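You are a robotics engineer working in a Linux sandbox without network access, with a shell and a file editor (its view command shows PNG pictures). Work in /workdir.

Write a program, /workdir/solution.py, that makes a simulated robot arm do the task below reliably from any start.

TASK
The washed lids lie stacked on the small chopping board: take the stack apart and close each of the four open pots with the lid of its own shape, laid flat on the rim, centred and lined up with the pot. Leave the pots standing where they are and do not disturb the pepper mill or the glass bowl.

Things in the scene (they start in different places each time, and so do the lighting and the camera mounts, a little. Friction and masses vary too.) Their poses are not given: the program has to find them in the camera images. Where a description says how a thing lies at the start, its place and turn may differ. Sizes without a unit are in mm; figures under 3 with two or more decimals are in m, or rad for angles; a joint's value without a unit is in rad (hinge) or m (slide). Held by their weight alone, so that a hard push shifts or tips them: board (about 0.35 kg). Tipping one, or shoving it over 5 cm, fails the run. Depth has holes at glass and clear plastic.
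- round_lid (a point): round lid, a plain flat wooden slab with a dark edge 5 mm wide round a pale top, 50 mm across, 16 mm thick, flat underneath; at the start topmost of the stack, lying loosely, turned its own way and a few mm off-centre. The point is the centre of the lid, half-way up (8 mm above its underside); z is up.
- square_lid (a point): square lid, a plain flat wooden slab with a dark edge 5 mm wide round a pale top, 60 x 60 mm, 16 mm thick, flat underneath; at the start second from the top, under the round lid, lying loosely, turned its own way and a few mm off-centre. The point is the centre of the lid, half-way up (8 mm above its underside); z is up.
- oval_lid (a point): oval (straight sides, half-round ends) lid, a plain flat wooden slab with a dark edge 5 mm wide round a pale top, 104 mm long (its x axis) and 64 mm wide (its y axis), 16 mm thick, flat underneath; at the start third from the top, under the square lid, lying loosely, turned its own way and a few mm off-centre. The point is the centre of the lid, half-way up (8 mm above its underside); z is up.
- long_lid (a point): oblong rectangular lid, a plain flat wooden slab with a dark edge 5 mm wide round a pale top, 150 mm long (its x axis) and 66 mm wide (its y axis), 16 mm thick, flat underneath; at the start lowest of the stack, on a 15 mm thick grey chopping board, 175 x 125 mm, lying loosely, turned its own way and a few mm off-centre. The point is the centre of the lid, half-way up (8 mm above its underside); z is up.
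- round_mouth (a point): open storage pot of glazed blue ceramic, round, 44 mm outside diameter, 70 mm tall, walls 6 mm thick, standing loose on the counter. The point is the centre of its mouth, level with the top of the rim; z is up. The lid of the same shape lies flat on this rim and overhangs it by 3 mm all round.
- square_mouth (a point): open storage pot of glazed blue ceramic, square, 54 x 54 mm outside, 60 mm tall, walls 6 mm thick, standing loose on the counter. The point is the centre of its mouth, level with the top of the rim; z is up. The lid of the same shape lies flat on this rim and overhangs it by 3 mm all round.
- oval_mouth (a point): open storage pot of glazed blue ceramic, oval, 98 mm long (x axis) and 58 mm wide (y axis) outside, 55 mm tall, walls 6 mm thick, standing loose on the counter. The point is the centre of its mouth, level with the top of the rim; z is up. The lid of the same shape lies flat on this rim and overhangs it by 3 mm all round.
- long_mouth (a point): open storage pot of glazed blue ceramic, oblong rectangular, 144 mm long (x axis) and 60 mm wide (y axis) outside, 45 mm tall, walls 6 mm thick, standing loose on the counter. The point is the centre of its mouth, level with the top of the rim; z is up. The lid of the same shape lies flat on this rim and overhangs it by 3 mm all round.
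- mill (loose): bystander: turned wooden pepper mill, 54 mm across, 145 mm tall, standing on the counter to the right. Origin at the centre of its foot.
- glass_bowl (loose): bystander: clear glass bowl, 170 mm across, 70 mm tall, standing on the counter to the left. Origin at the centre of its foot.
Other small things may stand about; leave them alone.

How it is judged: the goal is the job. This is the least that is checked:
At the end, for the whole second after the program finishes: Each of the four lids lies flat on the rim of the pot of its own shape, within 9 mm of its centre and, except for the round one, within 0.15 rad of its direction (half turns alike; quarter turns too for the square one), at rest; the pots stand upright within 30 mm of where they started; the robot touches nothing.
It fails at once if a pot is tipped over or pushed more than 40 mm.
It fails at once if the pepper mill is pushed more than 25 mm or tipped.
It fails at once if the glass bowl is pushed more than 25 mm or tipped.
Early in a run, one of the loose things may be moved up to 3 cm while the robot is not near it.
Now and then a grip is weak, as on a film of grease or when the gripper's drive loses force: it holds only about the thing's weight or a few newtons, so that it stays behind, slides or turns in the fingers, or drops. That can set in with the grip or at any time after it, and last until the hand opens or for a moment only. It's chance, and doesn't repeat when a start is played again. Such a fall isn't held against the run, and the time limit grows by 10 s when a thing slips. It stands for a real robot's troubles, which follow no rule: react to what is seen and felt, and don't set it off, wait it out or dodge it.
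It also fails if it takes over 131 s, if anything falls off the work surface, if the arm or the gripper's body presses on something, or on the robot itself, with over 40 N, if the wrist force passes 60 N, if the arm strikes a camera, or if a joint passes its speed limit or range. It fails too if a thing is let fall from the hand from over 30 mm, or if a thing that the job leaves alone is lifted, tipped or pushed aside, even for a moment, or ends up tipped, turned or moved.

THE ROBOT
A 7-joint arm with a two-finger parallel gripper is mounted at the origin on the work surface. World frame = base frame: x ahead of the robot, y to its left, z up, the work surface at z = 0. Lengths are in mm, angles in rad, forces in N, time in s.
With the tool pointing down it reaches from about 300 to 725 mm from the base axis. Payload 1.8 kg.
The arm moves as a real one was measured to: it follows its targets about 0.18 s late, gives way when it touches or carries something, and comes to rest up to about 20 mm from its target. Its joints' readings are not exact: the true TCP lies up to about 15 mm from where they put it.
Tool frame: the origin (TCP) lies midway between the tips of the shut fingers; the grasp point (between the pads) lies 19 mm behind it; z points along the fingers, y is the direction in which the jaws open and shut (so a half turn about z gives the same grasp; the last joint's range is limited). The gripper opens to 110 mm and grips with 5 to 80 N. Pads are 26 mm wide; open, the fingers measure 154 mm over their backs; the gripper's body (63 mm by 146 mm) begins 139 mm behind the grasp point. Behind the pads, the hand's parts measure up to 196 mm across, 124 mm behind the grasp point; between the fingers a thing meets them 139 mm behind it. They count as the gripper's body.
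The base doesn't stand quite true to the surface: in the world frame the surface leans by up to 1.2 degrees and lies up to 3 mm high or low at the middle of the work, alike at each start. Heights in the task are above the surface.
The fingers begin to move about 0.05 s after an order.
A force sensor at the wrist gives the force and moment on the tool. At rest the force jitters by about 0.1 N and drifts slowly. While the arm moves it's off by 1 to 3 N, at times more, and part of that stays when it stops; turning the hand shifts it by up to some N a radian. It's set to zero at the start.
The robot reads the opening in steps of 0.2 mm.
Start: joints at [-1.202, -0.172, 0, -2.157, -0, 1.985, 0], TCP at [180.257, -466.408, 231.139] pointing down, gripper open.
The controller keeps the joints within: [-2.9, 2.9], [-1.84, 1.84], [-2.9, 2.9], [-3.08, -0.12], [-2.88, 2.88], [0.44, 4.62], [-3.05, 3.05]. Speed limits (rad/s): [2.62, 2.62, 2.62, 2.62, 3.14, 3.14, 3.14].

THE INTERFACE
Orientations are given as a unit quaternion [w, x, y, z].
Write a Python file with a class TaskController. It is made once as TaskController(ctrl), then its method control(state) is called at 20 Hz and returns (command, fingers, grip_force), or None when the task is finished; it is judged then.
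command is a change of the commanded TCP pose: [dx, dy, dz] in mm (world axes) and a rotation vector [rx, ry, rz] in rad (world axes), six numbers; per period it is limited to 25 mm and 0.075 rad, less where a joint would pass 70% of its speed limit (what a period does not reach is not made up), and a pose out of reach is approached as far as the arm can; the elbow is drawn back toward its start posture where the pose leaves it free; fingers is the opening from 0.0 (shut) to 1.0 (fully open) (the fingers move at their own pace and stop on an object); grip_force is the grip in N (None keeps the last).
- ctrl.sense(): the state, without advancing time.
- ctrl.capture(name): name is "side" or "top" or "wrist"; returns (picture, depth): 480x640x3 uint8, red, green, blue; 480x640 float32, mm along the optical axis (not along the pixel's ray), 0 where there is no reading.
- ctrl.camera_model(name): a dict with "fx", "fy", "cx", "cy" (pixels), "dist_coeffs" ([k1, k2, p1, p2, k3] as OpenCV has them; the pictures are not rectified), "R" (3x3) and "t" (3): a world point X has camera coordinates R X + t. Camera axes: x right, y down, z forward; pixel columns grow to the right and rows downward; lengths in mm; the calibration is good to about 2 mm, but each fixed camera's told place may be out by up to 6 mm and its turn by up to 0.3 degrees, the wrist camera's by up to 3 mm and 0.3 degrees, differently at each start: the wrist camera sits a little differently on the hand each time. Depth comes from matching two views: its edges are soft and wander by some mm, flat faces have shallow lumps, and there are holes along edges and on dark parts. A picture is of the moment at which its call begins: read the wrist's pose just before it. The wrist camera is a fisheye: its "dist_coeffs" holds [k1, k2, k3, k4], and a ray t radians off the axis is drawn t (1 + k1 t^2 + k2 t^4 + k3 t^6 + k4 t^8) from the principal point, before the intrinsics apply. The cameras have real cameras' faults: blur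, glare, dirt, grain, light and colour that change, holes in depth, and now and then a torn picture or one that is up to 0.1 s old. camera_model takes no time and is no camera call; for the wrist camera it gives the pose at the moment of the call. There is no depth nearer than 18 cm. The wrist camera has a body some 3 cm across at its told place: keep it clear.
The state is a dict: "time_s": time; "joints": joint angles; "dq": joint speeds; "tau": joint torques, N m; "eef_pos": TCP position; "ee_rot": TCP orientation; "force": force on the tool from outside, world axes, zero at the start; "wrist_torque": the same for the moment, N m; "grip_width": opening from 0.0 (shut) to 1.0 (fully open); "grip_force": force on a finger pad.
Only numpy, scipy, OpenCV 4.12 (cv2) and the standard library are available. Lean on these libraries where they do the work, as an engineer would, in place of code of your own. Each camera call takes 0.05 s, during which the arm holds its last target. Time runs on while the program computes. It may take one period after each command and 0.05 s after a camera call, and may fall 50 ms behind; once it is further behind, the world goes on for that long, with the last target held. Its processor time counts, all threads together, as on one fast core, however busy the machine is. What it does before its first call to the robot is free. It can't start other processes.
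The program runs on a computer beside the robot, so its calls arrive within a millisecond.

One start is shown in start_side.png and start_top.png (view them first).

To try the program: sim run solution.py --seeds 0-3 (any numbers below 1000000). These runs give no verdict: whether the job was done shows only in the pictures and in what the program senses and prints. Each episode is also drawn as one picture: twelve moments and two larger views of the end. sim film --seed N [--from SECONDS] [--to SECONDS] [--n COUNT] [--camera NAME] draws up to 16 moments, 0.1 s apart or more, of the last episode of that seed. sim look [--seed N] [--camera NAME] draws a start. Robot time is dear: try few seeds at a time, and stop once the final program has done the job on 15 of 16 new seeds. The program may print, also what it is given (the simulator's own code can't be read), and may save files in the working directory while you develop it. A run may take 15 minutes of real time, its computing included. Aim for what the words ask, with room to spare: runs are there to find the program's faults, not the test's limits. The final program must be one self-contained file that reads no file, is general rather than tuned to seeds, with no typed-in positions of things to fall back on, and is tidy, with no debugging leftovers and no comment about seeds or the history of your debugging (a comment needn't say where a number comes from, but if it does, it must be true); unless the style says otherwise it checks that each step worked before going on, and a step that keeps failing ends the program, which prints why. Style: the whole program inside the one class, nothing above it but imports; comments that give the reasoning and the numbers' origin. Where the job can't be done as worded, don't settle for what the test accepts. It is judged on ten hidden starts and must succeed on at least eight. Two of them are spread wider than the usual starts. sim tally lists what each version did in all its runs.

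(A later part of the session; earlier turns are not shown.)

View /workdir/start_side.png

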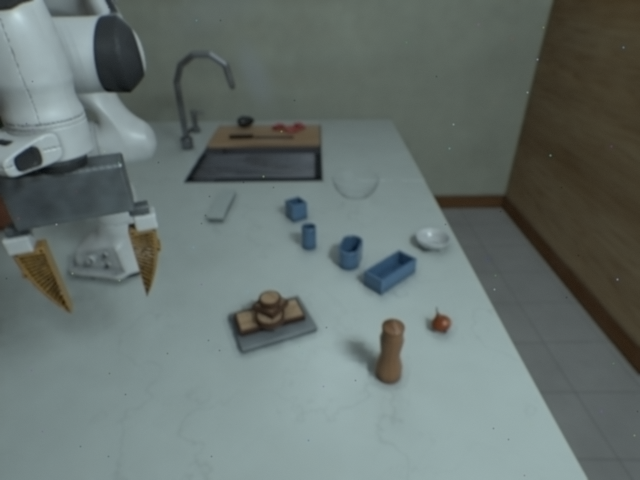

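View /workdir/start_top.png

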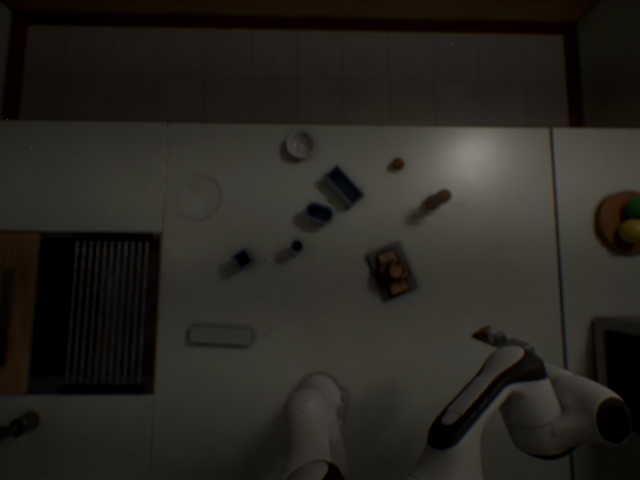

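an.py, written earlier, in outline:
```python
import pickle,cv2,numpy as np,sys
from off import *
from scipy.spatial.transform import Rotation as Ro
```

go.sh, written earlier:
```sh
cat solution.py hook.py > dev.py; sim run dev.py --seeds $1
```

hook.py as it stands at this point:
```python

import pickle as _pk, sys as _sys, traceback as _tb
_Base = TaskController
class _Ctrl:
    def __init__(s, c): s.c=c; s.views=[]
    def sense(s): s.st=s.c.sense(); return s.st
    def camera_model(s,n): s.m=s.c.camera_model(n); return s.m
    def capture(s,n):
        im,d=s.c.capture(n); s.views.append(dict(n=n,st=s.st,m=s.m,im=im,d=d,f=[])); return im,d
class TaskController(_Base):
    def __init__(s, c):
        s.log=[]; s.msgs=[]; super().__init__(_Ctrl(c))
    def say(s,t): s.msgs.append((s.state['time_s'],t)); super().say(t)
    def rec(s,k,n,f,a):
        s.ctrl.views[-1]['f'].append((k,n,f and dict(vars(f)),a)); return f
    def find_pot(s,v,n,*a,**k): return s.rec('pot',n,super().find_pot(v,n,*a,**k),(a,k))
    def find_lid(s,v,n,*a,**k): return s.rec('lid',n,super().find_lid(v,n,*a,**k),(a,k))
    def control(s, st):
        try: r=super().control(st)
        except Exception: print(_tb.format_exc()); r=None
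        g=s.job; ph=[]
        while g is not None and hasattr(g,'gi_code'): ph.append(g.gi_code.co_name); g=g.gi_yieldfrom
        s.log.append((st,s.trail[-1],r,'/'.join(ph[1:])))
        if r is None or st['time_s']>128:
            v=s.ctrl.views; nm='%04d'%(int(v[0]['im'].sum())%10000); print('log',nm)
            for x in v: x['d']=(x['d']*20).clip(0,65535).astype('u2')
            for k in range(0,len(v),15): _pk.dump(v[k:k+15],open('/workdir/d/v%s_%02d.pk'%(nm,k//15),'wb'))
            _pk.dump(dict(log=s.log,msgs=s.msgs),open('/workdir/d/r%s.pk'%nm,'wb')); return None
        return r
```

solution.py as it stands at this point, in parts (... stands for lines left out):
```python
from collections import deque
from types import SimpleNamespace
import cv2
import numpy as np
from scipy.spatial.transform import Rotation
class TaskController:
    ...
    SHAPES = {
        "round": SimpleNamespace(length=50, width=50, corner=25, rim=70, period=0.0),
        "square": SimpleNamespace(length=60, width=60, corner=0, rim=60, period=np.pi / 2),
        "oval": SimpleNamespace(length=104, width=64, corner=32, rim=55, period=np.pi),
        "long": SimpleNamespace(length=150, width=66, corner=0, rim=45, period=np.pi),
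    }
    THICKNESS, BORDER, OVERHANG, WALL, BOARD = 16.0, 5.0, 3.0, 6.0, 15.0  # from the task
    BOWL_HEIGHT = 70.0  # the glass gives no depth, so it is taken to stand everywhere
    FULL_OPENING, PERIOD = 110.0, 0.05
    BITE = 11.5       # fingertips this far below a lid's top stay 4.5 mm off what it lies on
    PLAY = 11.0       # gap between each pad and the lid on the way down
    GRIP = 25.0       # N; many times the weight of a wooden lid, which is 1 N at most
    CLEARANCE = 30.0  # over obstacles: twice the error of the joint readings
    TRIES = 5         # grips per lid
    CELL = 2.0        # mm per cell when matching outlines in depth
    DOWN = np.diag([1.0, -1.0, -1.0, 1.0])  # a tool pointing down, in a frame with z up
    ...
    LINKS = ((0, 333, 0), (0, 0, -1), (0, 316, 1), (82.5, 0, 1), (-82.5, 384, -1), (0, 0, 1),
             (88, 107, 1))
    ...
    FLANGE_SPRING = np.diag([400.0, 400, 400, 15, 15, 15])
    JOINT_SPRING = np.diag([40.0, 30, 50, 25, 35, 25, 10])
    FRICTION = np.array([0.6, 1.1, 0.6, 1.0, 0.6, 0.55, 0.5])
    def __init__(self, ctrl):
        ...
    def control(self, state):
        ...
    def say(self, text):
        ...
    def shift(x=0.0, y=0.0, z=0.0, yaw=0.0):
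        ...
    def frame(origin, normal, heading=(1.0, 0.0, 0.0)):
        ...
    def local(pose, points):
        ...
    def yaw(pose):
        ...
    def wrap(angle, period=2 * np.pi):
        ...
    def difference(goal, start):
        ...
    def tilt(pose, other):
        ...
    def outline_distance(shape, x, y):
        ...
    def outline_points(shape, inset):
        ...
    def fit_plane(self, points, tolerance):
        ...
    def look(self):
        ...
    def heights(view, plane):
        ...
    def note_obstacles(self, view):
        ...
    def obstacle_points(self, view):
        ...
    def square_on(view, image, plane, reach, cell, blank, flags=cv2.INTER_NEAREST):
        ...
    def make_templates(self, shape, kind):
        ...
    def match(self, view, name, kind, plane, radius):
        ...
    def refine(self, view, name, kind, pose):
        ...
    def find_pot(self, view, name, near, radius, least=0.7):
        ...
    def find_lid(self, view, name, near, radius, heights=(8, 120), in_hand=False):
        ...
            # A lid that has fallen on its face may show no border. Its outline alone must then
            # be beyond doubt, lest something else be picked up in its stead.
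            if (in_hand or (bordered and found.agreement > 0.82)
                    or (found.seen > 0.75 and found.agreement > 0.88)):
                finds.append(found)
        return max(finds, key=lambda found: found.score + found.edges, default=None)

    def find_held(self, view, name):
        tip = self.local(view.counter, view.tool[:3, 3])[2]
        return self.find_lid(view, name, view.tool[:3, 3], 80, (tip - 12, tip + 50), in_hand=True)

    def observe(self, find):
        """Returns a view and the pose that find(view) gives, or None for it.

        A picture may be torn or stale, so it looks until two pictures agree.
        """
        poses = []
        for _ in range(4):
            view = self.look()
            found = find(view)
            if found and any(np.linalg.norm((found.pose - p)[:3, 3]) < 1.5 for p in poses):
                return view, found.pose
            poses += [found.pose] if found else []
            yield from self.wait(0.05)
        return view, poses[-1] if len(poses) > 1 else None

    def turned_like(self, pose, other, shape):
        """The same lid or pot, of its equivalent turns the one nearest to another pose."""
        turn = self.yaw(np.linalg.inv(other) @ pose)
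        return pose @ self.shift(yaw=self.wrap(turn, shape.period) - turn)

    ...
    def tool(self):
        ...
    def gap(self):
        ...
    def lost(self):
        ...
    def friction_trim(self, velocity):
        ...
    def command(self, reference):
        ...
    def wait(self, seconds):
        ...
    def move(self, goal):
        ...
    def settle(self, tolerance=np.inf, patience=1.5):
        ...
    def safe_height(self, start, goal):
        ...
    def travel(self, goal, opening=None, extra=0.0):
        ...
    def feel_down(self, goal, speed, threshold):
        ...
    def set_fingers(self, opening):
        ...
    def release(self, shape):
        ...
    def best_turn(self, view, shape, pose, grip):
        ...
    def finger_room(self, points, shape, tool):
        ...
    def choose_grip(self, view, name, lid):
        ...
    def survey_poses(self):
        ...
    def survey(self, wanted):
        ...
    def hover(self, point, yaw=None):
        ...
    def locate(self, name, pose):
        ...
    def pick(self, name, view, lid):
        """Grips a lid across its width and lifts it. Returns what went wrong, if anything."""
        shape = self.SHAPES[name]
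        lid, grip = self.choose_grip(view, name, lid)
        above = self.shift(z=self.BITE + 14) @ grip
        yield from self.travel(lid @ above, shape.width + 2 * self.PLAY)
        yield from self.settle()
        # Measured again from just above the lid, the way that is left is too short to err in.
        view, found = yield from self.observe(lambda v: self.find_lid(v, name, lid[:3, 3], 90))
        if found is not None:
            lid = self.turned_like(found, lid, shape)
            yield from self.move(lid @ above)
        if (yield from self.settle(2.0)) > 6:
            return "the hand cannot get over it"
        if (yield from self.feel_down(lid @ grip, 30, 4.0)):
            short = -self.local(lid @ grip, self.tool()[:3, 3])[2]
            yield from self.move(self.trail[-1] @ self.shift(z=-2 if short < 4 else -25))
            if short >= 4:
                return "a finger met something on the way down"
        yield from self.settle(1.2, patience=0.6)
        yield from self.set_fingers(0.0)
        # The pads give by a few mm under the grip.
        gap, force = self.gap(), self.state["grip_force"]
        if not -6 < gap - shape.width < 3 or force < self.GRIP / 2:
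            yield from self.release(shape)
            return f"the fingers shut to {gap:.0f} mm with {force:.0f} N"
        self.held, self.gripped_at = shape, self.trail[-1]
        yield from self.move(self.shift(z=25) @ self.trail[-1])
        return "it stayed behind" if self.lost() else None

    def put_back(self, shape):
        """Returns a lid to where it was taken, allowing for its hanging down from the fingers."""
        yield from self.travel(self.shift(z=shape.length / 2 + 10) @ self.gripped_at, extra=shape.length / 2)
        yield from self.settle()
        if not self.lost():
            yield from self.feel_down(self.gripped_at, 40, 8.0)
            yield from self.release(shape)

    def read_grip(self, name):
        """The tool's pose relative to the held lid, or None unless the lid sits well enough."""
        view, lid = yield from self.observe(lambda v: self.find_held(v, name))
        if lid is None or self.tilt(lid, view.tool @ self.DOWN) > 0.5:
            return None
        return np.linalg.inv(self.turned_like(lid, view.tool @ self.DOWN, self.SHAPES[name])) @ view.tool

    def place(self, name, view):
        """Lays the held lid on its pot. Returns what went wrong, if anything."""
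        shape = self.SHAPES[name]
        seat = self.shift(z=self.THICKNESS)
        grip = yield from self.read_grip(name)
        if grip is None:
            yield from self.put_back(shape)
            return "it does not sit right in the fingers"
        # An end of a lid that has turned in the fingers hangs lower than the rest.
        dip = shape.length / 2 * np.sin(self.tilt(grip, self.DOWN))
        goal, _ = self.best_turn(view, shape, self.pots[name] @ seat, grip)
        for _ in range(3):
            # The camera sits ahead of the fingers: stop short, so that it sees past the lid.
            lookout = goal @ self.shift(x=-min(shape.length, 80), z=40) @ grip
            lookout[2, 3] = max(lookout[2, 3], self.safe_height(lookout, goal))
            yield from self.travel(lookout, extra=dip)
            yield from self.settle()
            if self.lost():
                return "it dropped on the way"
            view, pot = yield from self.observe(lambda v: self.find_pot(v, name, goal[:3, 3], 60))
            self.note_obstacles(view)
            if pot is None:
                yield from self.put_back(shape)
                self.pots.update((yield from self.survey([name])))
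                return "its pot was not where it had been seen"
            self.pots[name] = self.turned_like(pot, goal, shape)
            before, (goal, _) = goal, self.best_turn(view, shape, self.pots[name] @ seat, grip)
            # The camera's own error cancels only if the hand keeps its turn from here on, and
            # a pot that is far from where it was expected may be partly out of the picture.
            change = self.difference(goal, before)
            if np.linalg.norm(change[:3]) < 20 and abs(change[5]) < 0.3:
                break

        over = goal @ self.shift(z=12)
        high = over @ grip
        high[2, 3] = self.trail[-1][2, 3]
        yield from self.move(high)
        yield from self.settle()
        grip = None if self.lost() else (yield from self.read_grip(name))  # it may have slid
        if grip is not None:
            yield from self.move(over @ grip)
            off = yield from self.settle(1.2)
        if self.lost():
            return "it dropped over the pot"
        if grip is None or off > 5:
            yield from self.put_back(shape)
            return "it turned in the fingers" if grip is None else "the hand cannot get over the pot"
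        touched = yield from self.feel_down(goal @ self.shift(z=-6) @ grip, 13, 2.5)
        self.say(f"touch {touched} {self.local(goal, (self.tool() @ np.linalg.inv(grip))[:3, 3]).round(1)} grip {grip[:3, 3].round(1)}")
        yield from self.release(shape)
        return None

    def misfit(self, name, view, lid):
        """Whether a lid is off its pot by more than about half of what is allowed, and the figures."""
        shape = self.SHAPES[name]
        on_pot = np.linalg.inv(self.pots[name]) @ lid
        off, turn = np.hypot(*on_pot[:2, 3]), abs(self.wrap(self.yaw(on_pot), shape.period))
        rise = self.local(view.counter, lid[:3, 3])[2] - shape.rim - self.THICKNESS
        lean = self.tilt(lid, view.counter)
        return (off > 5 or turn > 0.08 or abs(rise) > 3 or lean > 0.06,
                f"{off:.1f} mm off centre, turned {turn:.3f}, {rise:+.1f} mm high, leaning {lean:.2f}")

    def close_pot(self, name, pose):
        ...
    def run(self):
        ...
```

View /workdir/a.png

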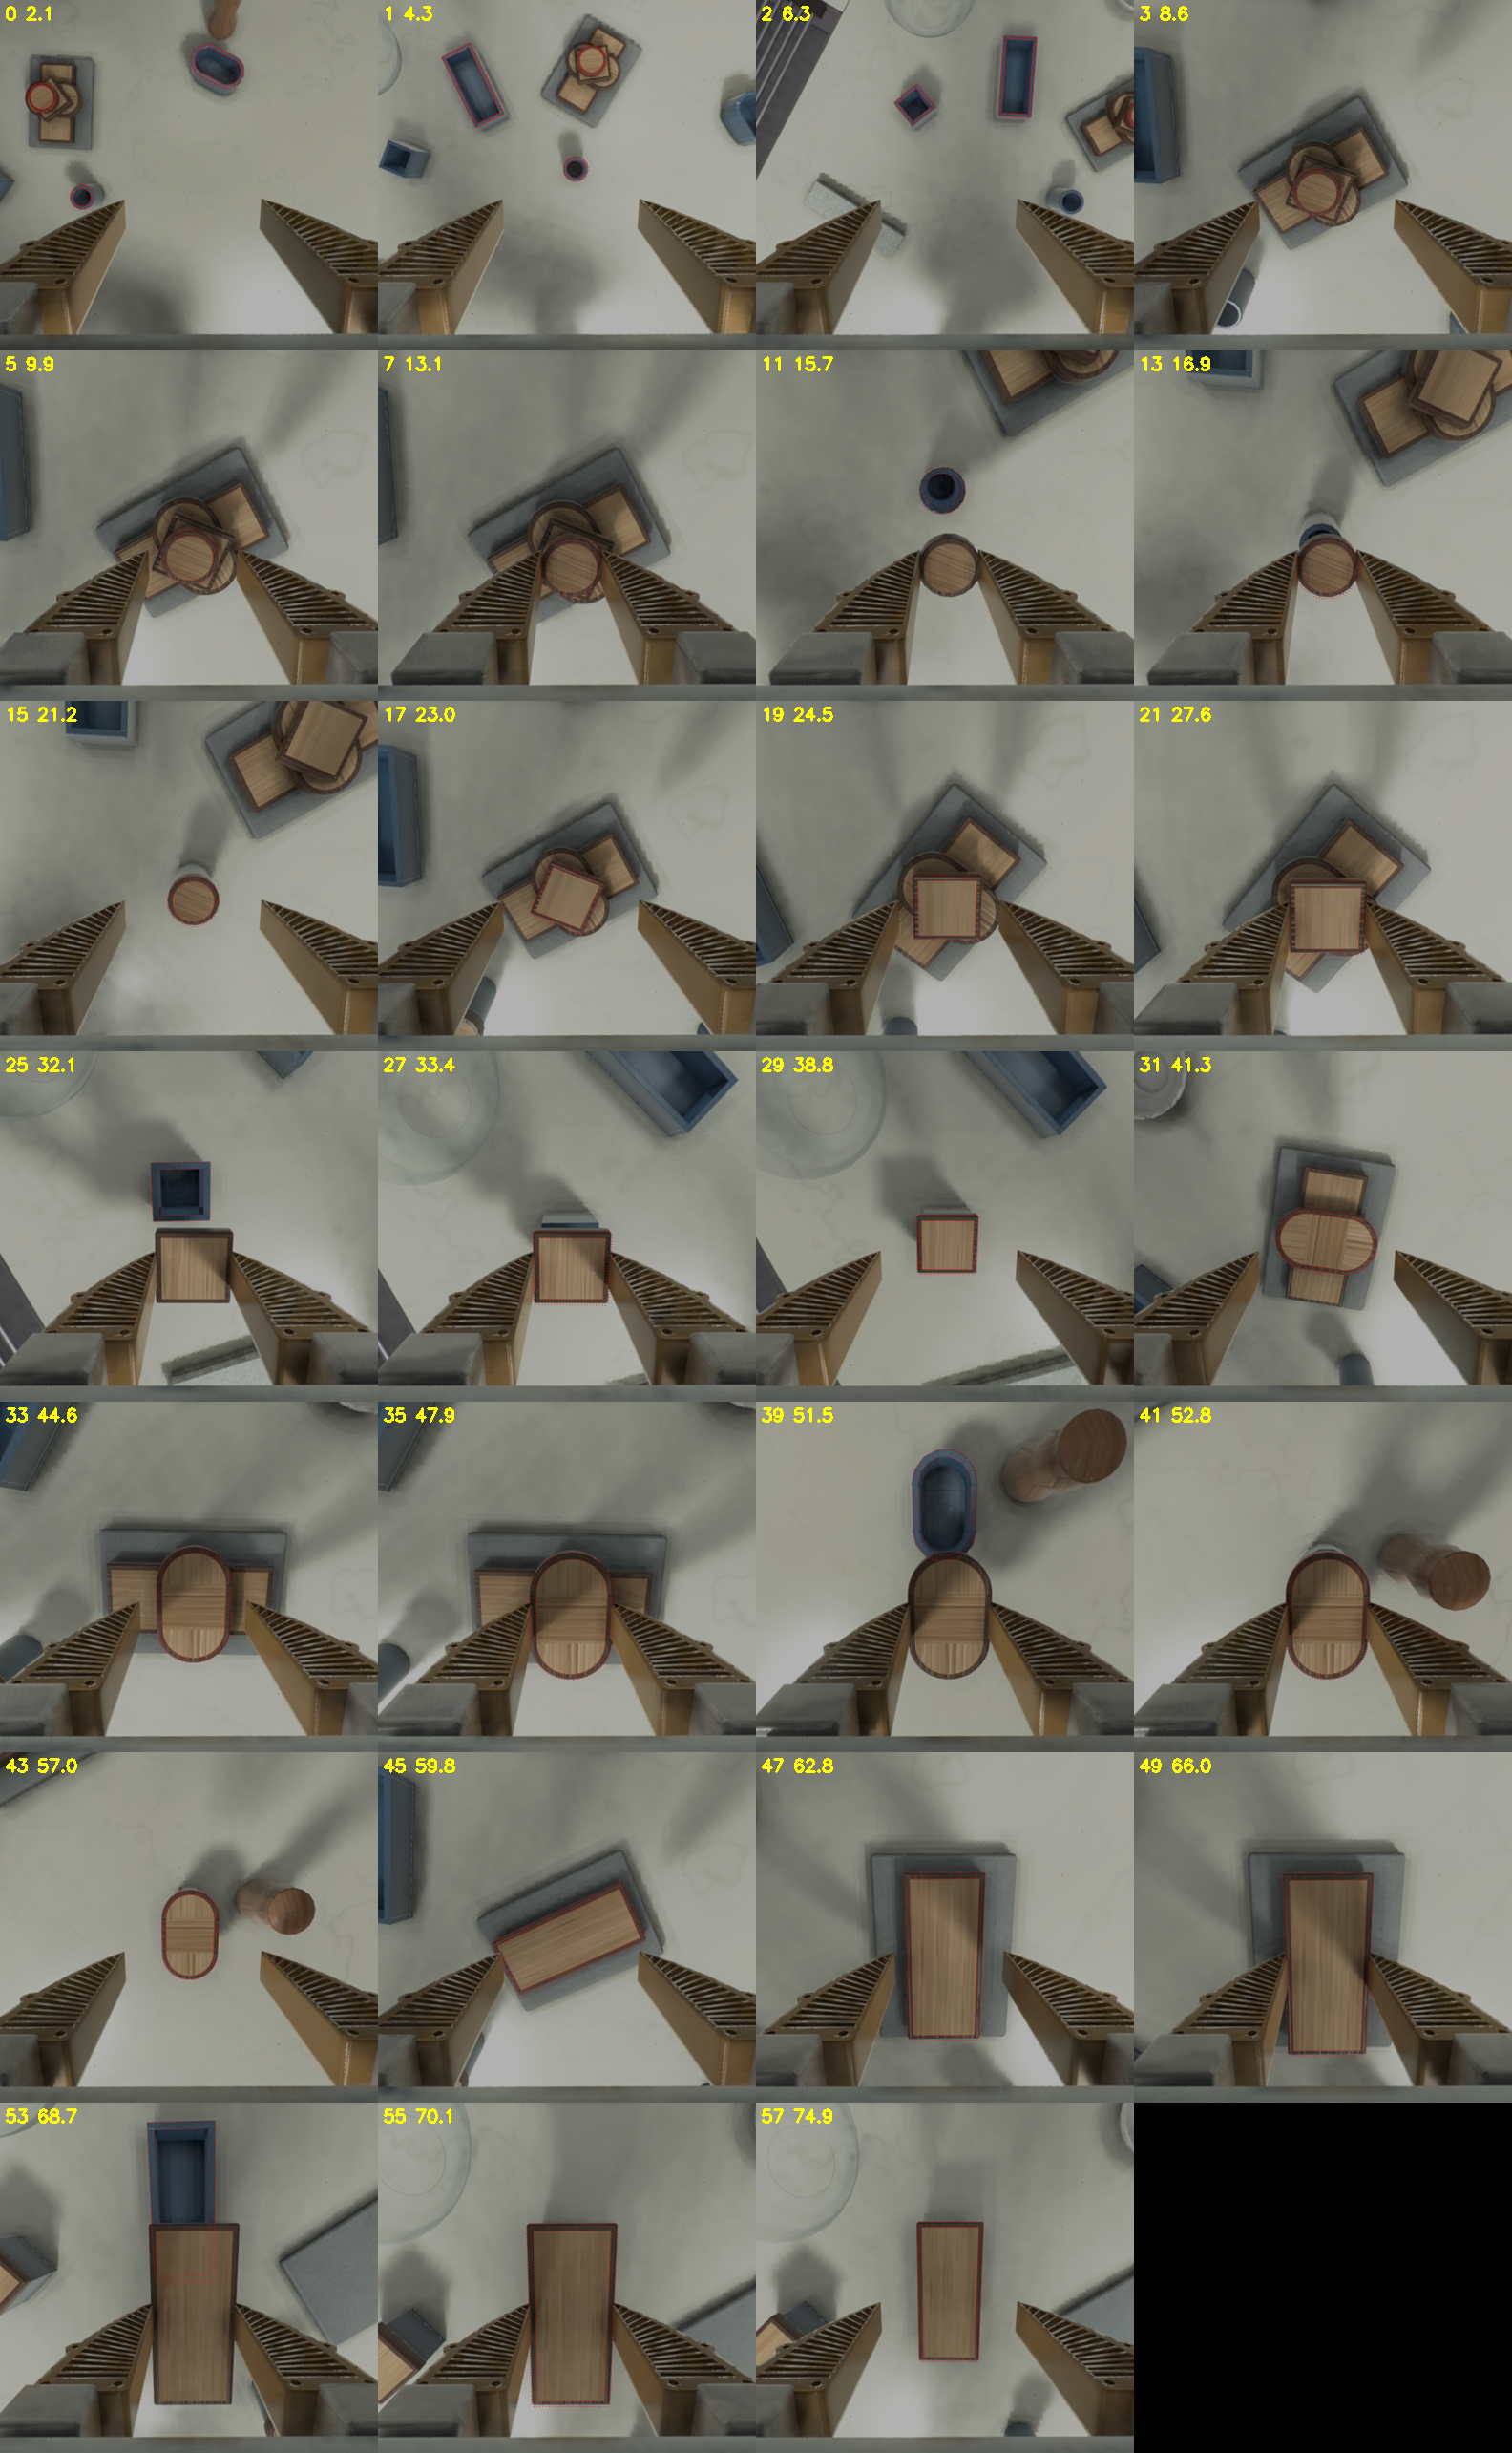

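```bash
cd /workdir; cat > cons.py <<'E'
from an import *
for n in sys.argv[1:]:
    D,c,t=load(n);R={}
    for x in D['views']:
        c.x=x;v=t.look();E=t.frame([0,0,0],v.counter[:3,2]);tcp=v.tool[:3,3]
        for k,nm,f,a in x['f']:
            if not f or a[1].get('in_hand') or a[1].get('level') is False: continue
            p=f['pose'][:3,3];q=tcp+E[:3,:3].T@(p-tcp);h=t.local(v.counter,p)[2]
            key=(nm,'pot' if k=='pot' or abs(h-t.SHAPES[nm].rim-16)<3 else 'lid');L=R.setdefault(key,[])
            if not L or x['st']['time_s']-L[-1][0]>.7: L.append((x['st']['time_s'],p[:2].round(1),q[:2].round(1),v.counter[:2,2].round(3),round(tcp[2]),k))
    for k in R:
        print(n,k)
        for r in R[k][-2:]: print('    %.1f'%r[0],*r[1:])
E
python3 cons.py 5234 2342 1266
```

```text
5234 ('round', 'pot')
    17.7 [ 668.1 -122.8] [ 668.  -121.7] [-0.004  0.031] 112 pot
    23.4 [ 666.4 -124.7] [ 666.1 -123. ] [-0.006  0.033] 146 lid
5234 ('square', 'pot')
    34.9 [ 370. -218.] [ 370.  -217.1] [0.    0.025] 100 pot
    40.1 [ 366.7 -219.3] [ 366.8 -217.6] [0.001 0.028] 144 lid
5234 ('oval', 'pot')
    53.8 [494.7 -41.3] [494.4 -40.1] [-0.007  0.024] 113 pot
    59.6 [489.6 -42.7] [489.1 -41.1] [-0.009  0.025] 136 lid
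5234 ('long', 'pot')
    72.2 [677.7 222.3] [676.5 223.5] [-0.019  0.019] 115 pot
    78.1 [676.5 220.4] [675.5 221.6] [-0.021  0.024] 115 lid
5234 ('round', 'lid')
    9.5 [455.7 172.7] [454.5 174. ] [-0.016  0.018] 156 lid
    11.9 [454.7 175. ] [454.5 175.2] [-0.016  0.016] 98 lid
5234 ('square', 'lid')
    26.4 [454.6 171.7] [453.5 172.9] [-0.016  0.018] 135 lid
    28.8 [453.9 173.6] [453.7 173.9] [-0.015  0.016] 82 lid
5234 ('oval', 'lid')
    43.3 [453.  170.8] [451.8 172.1] [-0.016  0.018] 123 lid
    46.8 [454.5 172.3] [454.3 172.5] [-0.014  0.018] 67 lid
5234 ('long', 'lid')
    62.1 [448.5 168.4] [447.5 169.6] [-0.015  0.017] 103 lid
    65.6 [446.5 172. ] [446.2 172.2] [-0.018  0.013] 51 lid
2342 ('round', 'lid')
    8.8 [665.1  27. ] [664.4  28.9] [-0.013  0.032] 140 lid
    10.0 [665.2  28.8] [665.   29.2] [-0.013  0.031] 99 lid
2342 ('round', 'pot')
    15.7 [ 511.3 -131.2] [ 511.1 -129.8] [-0.005  0.029] 119 pot
    21.5 [ 511.3 -133. ] [ 511.1 -131.7] [-0.006  0.031] 132 lid
2342 ('oval', 'pot')
    48.4 [ 420.4 -248.8] [ 420.6 -246.7] [0.003 0.032] 125 pot
    53.9 [ 419.9 -251.3] [ 420.  -249.5] [0.    0.033] 133 lid
2342 ('long', 'pot')
    66.1 [ 681.3 -215.7] [ 681.2 -212.8] [-0.001  0.037] 128 pot
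    71.8 [ 681.5 -217.2] [ 681.2 -214.5] [-0.003  0.039] 137 lid
2342 ('square', 'pot')
    31.3 [413.3 328. ] [412.5 328.8] [-0.019  0.016] 107 pot
    36.8 [415.4 326.6] [414.3 327.4] [-0.021  0.015] 129 lid
2342 ('square', 'lid')
    23.3 [663.1  26.6] [662.3  28.5] [-0.013  0.032] 126 lid
    24.7 [663.1  28.6] [662.8  29.1] [-0.014  0.03 ] 84 lid
2342 ('oval', 'lid')
    39.3 [660.2  22. ] [659.4  23.9] [-0.013  0.032] 110 lid
    41.1 [660.6  23.6] [660.4  24. ] [-0.013  0.031] 66 lid
2342 ('long', 'lid')
    56.4 [663.6  18.7] [662.6  21.1] [-0.014  0.033] 106 lid
    59.5 [663.1  23.8] [662.9  24.2] [-0.013  0.029] 49 lid
1266 ('round', 'lid')
    8.6 [623.5 -42.3] [622.9 -40.4] [-0.009  0.032] 141 lid
    9.9 [623.8 -40.2] [623.6 -39.8] [-0.01   0.031] 97 lid
1266 ('round', 'pot')
    15.7 [438.6 -12.3] [438.1 -11.1] [-0.009  0.026] 119 pot
    21.2 [438.7 -13.7] [438.3 -12.6] [-0.011  0.026] 129 lid
1266 ('oval', 'pot')
    51.5 [ 525.3 -340. ] [ 525.6 -338.3] [0.006 0.034] 109 pot
    57.0 [ 523.9 -343.8] [ 524.2 -340.3] [0.004 0.037] 173 lid
1266 ('long', 'pot')
    68.7 [594.6 177.5] [593.6 178.9] [-0.016  0.023] 105 pot
    74.9 [596.4 174.9] [595.1 176.6] [-0.018  0.025] 129 lid
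1266 ('square', 'pot')
    32.1 [460.1 319.7] [459.2 320.2] [-0.021  0.011] 106 pot
    38.8 [462.4 318.6] [461.3 319.3] [-0.022  0.015] 127 lid
1266 ('square', 'lid')
    23.0 [624.  -45.6] [623.3 -43.6] [-0.01   0.032] 127 lid
    24.5 [624.  -43.7] [623.8 -43.2] [-0.01  0.03] 83 lid
1266 ('oval', 'lid')
    41.3 [626.2 -47.9] [625.5 -46. ] [-0.01  0.03] 111 lid
    44.6 [627. -46.] [626.8 -45.6] [-0.011  0.031] 64 lid
1266 ('long', 'lid')
    59.8 [624.5 -45.6] [623.7 -43.3] [-0.011  0.032] 105 lid
    62.8 [624. -43.] [623.9 -42.6] [-0.011  0.028] 47 lid
```

```bash
cd /workdir; python3 - <<'E'
s=open('solution.py').read()
def rep(a,b):
    global s
    assert s.count(a)==1,a;s=s.replace(a,b)
rep('''    def find_held(self, view, name):
        tip = self.local(view.counter, view.tool[:3, 3])[2]
        return self.find_lid(view, name, view.tool[:3, 3], 80, (tip - 12, tip + 50), in_hand=True)
''','''    def find_held(self, view, name):
        """The lid between the fingers, with its pose in the tool's frame."""
        tip = self.local(view.counter, view.tool[:3, 3])[2]
        found = self.find_lid(view, name, view.tool[:3, 3], 80, (tip - 12, tip + 50), in_hand=True)
        if found:
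            found.pose = np.linalg.inv(view.tool) @ found.pose
        return found

    def as_reached(self, view, pose):
        """Where the joint readings will put a thing once the hand has got there.

        They tilt the hand, and so all that its camera sees, by some hundredths of a radian. The
        counter, which is nearly level, shows by how much.
        """
        reached = pose.copy()
        tcp = view.tool[:3, 3]
        reached[:3, 3] = tcp + self.local(self.frame(tcp, view.counter[:3, 2]), pose[:3, 3])
        return reached
''')
rep('''        view, lid = yield from self.observe(lambda v: self.find_held(v, name))
        if lid is None or self.tilt(lid, view.tool @ self.DOWN) > 0.5:
            return None
        return np.linalg.inv(self.turned_like(lid, view.tool @ self.DOWN, self.SHAPES[name])) @ view.tool
''','''        _, lid = yield from self.observe(lambda v: self.find_held(v, name))
        if lid is None or self.tilt(lid, self.DOWN) > 0.5:
            return None
        return np.linalg.inv(self.turned_like(lid, self.DOWN, self.SHAPES[name]))
''')
rep("self.turned_like(pot, goal, shape)","self.turned_like(self.as_reached(view, pot), goal, shape)")
rep("on_pot = np.linalg.inv(self.pots[name]) @ lid","on_pot = np.linalg.inv(self.pots[name]) @ self.as_reached(view, lid)")
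i=s.index("        touched = yield");j=s.index("        yield from self.release(shape)",i)
s=s[:i]+"        yield from self.feel_down(goal @ self.shift(z=-5) @ grip, 13, 2.5)\n"+s[j:]
rep('''        yield from self.move(self.shift(z=25) @ self.trail[-1])
''','''        yield from self.move(self.shift(z=30) @ self.trail[-1])
        yield from self.wait(0.15)
''')
open('solution.py','w').write(s)
s=open('hook.py').read()
s=s.replace("    def control(s, st):",'''    def feel_down(s,goal,sp,th):
        r=yield from super().feel_down(goal,sp,th)
        s.notes.append('%s%s'%('T' if r else '-',s.local(goal,s.tool()[:3,3]).round(1).tolist()));return r
    def release(s,shape):
        p=s.obstacle_points(s.lastview);p=p[p[:,2]>s.tool()[2,3]+20]
        s.notes.append('room %.0f F%.0f |'%(s.finger_room(p,shape,s.tool()),s.state['grip_force']));yield from super().release(shape)
    def look(s): s.lastview=super().look();return s.lastview
    def control(s, st):''').replace("s.log=[];","s.log=[]; s.notes=[];").replace("print('log',nm)","print('log',nm,*s.notes)")
s=s.replace("f and dict(vars(f))","f and {**vars(f),'pose':f.pose.copy()}")
open('hook.py','w').write(s)
E
time sh go.sh 26,33,36,37
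```

```text
seed 26: ran (88.88 s, 3.08 s of it while the program computed)
  peaks (forces smoothed over 0.04 s; joint_speed as a share of its limit): {'wrist_N': 3.06, 'joint_speed': 0.38}
  printed:
    [ 24.5 s] round lid: on its pot, 0.8 mm off centre, turned 0.000, +0.1 mm high, leaning 0.00
    [ 41.6 s] square lid: on its pot, 1.0 mm off centre, turned 0.000, +0.1 mm high, leaning 0.00
    [ 63.7 s] oval lid: on its pot, 1.2 mm off centre, turned 0.000, +0.1 mm high, leaning 0.00
    [ 87.3 s] long lid: on its pot, 1.1 mm off centre, turned 0.000, +0.1 mm high, leaning 0.00
    [ 87.3 s] all four pots are closed
    log 5134 -[-1.0, -1.0, -1.9] T[0.1, -0.0, -4.5] room 499 F25 | -[-0.9, 0.1, -1.3] T[0.4, 0.1, -5.3] room inf F25 | -[-0.3, -0.3, -1.7] T[0.1, -0.3, -4.9] room 122 F25 | -[-0.7, 0.7, -1.3] T[0.2, -0.5, -5.4] room 114 F25 |
seed 33: ran (76.9 s, 2.45 s of it while the program computed)
  peaks (forces smoothed over 0.04 s; joint_speed as a share of its limit): {'wrist_N': 3.06, 'joint_speed': 0.5}
  printed:
    [ 22.4 s] round lid: on its pot, 0.4 mm off centre, turned 0.000, +0.2 mm high, leaning 0.00
    [ 38.0 s] square lid: on its pot, 0.8 mm off centre, turned 0.000, +0.2 mm high, leaning 0.00
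    [ 57.0 s] oval lid: on its pot, 0.9 mm off centre, turned 0.000, +0.1 mm high, leaning 0.00
    [ 75.3 s] long lid: on its pot, 1.3 mm off centre, turned 0.005, +0.1 mm high, leaning 0.00
    [ 75.3 s] all four pots are closed
    log 3914 -[-0.8, 0.1, -1.6] T[1.0, -0.3, -4.9] room 163 F25 | -[-0.1, -1.0, -1.7] T[0.4, -0.1, -5.4] room 193 F25 | -[0.1, 0.8, -1.3] T[0.3, 0.5, -4.9] room 62 F25 | -[-0.7, 0.5, -1.2] T[0.4, 0.7, -4.5] room 98 F25 |
seed 36: ran (72.1 s, 2.55 s of it while the program computed)
  peaks (forces smoothed over 0.04 s; joint_speed as a share of its limit): {'wrist_N': 3.73, 'joint_speed': 0.39}
  printed:
    [ 21.1 s] round lid: on its pot, 1.0 mm off centre, turned 0.000, +0.4 mm high, leaning 0.00
    [ 37.3 s] square lid: on its pot, 1.2 mm off centre, turned 0.000, +0.4 mm high, leaning 0.00
    [ 53.9 s] oval lid: on its pot, 0.8 mm off centre, turned 0.007, +0.4 mm high, leaning 0.00
    [ 70.5 s] long lid: on its pot, 0.7 mm off centre, turned 0.005, +0.3 mm high, leaning 0.00
    [ 70.5 s] all four pots are closed
    log 9332 -[-0.3, -0.2, -1.5] T[0.2, 0.1, -5.3] room 400 F25 | -[-0.4, -0.2, -1.5] T[0.5, 0.7, -5.3] room 243 F25 | -[-0.8, -0.3, -1.3] T[0.5, 0.0, -6.0] room 109 F25 | -[-0.2, 0.9, -1.4] T[-0.3, -0.8, -6.2] room 16 F25 |
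seed 37: ran (79.23 s, 3.38 s of it while the program computed)
  peaks (forces smoothed over 0.04 s; joint_speed as a share of its limit): {'wrist_N': 3.12, 'joint_speed': 0.41}
  printed:
    [ 21.1 s] round lid: on its pot, 0.2 mm off centre, turned 0.000, +0.2 mm high, leaning 0.00
    [ 30.0 s] square lid: it stayed behind
    [ 42.9 s] square lid: on its pot, 0.4 mm off centre, turned 0.004, +0.2 mm high, leaning 0.00
    [ 59.0 s] oval lid: on its pot, 1.5 mm off centre, turned 0.007, +0.2 mm high, leaning 0.00
    [ 77.7 s] long lid: on its pot, 1.2 mm off centre, turned 0.005, +0.2 mm high, leaning 0.00
    [ 77.7 s] all four pots are closed
    log 2527 -[-0.3, -0.1, -1.6] T[0.8, -0.0, -4.8] room 121 F25 | -[-0.3, -0.2, -1.6] -[-0.5, -0.3, -1.7] T[0.9, -0.5, -5.0] room 63 F25 | -[-0.7, -0.1, -1.4] T[0.3, 0.5, -4.3] room 275 F25 | -[-0.6, 0.7, -1.4] T[0.2, -0.4, -5.4] room 52 F25 |
seed 26 drawn, picture: /workdir/pics/film_10_26.png
seed 33 drawn, picture: /workdir/pics/film_10_33.png
seed 36 drawn, picture: /workdir/pics/film_10_36.png
seed 37 drawn, picture: /workdir/pics/film_10_37.png
4 run

real	1m59.998s
user	0m0.031s
sys	0m0.010s
```

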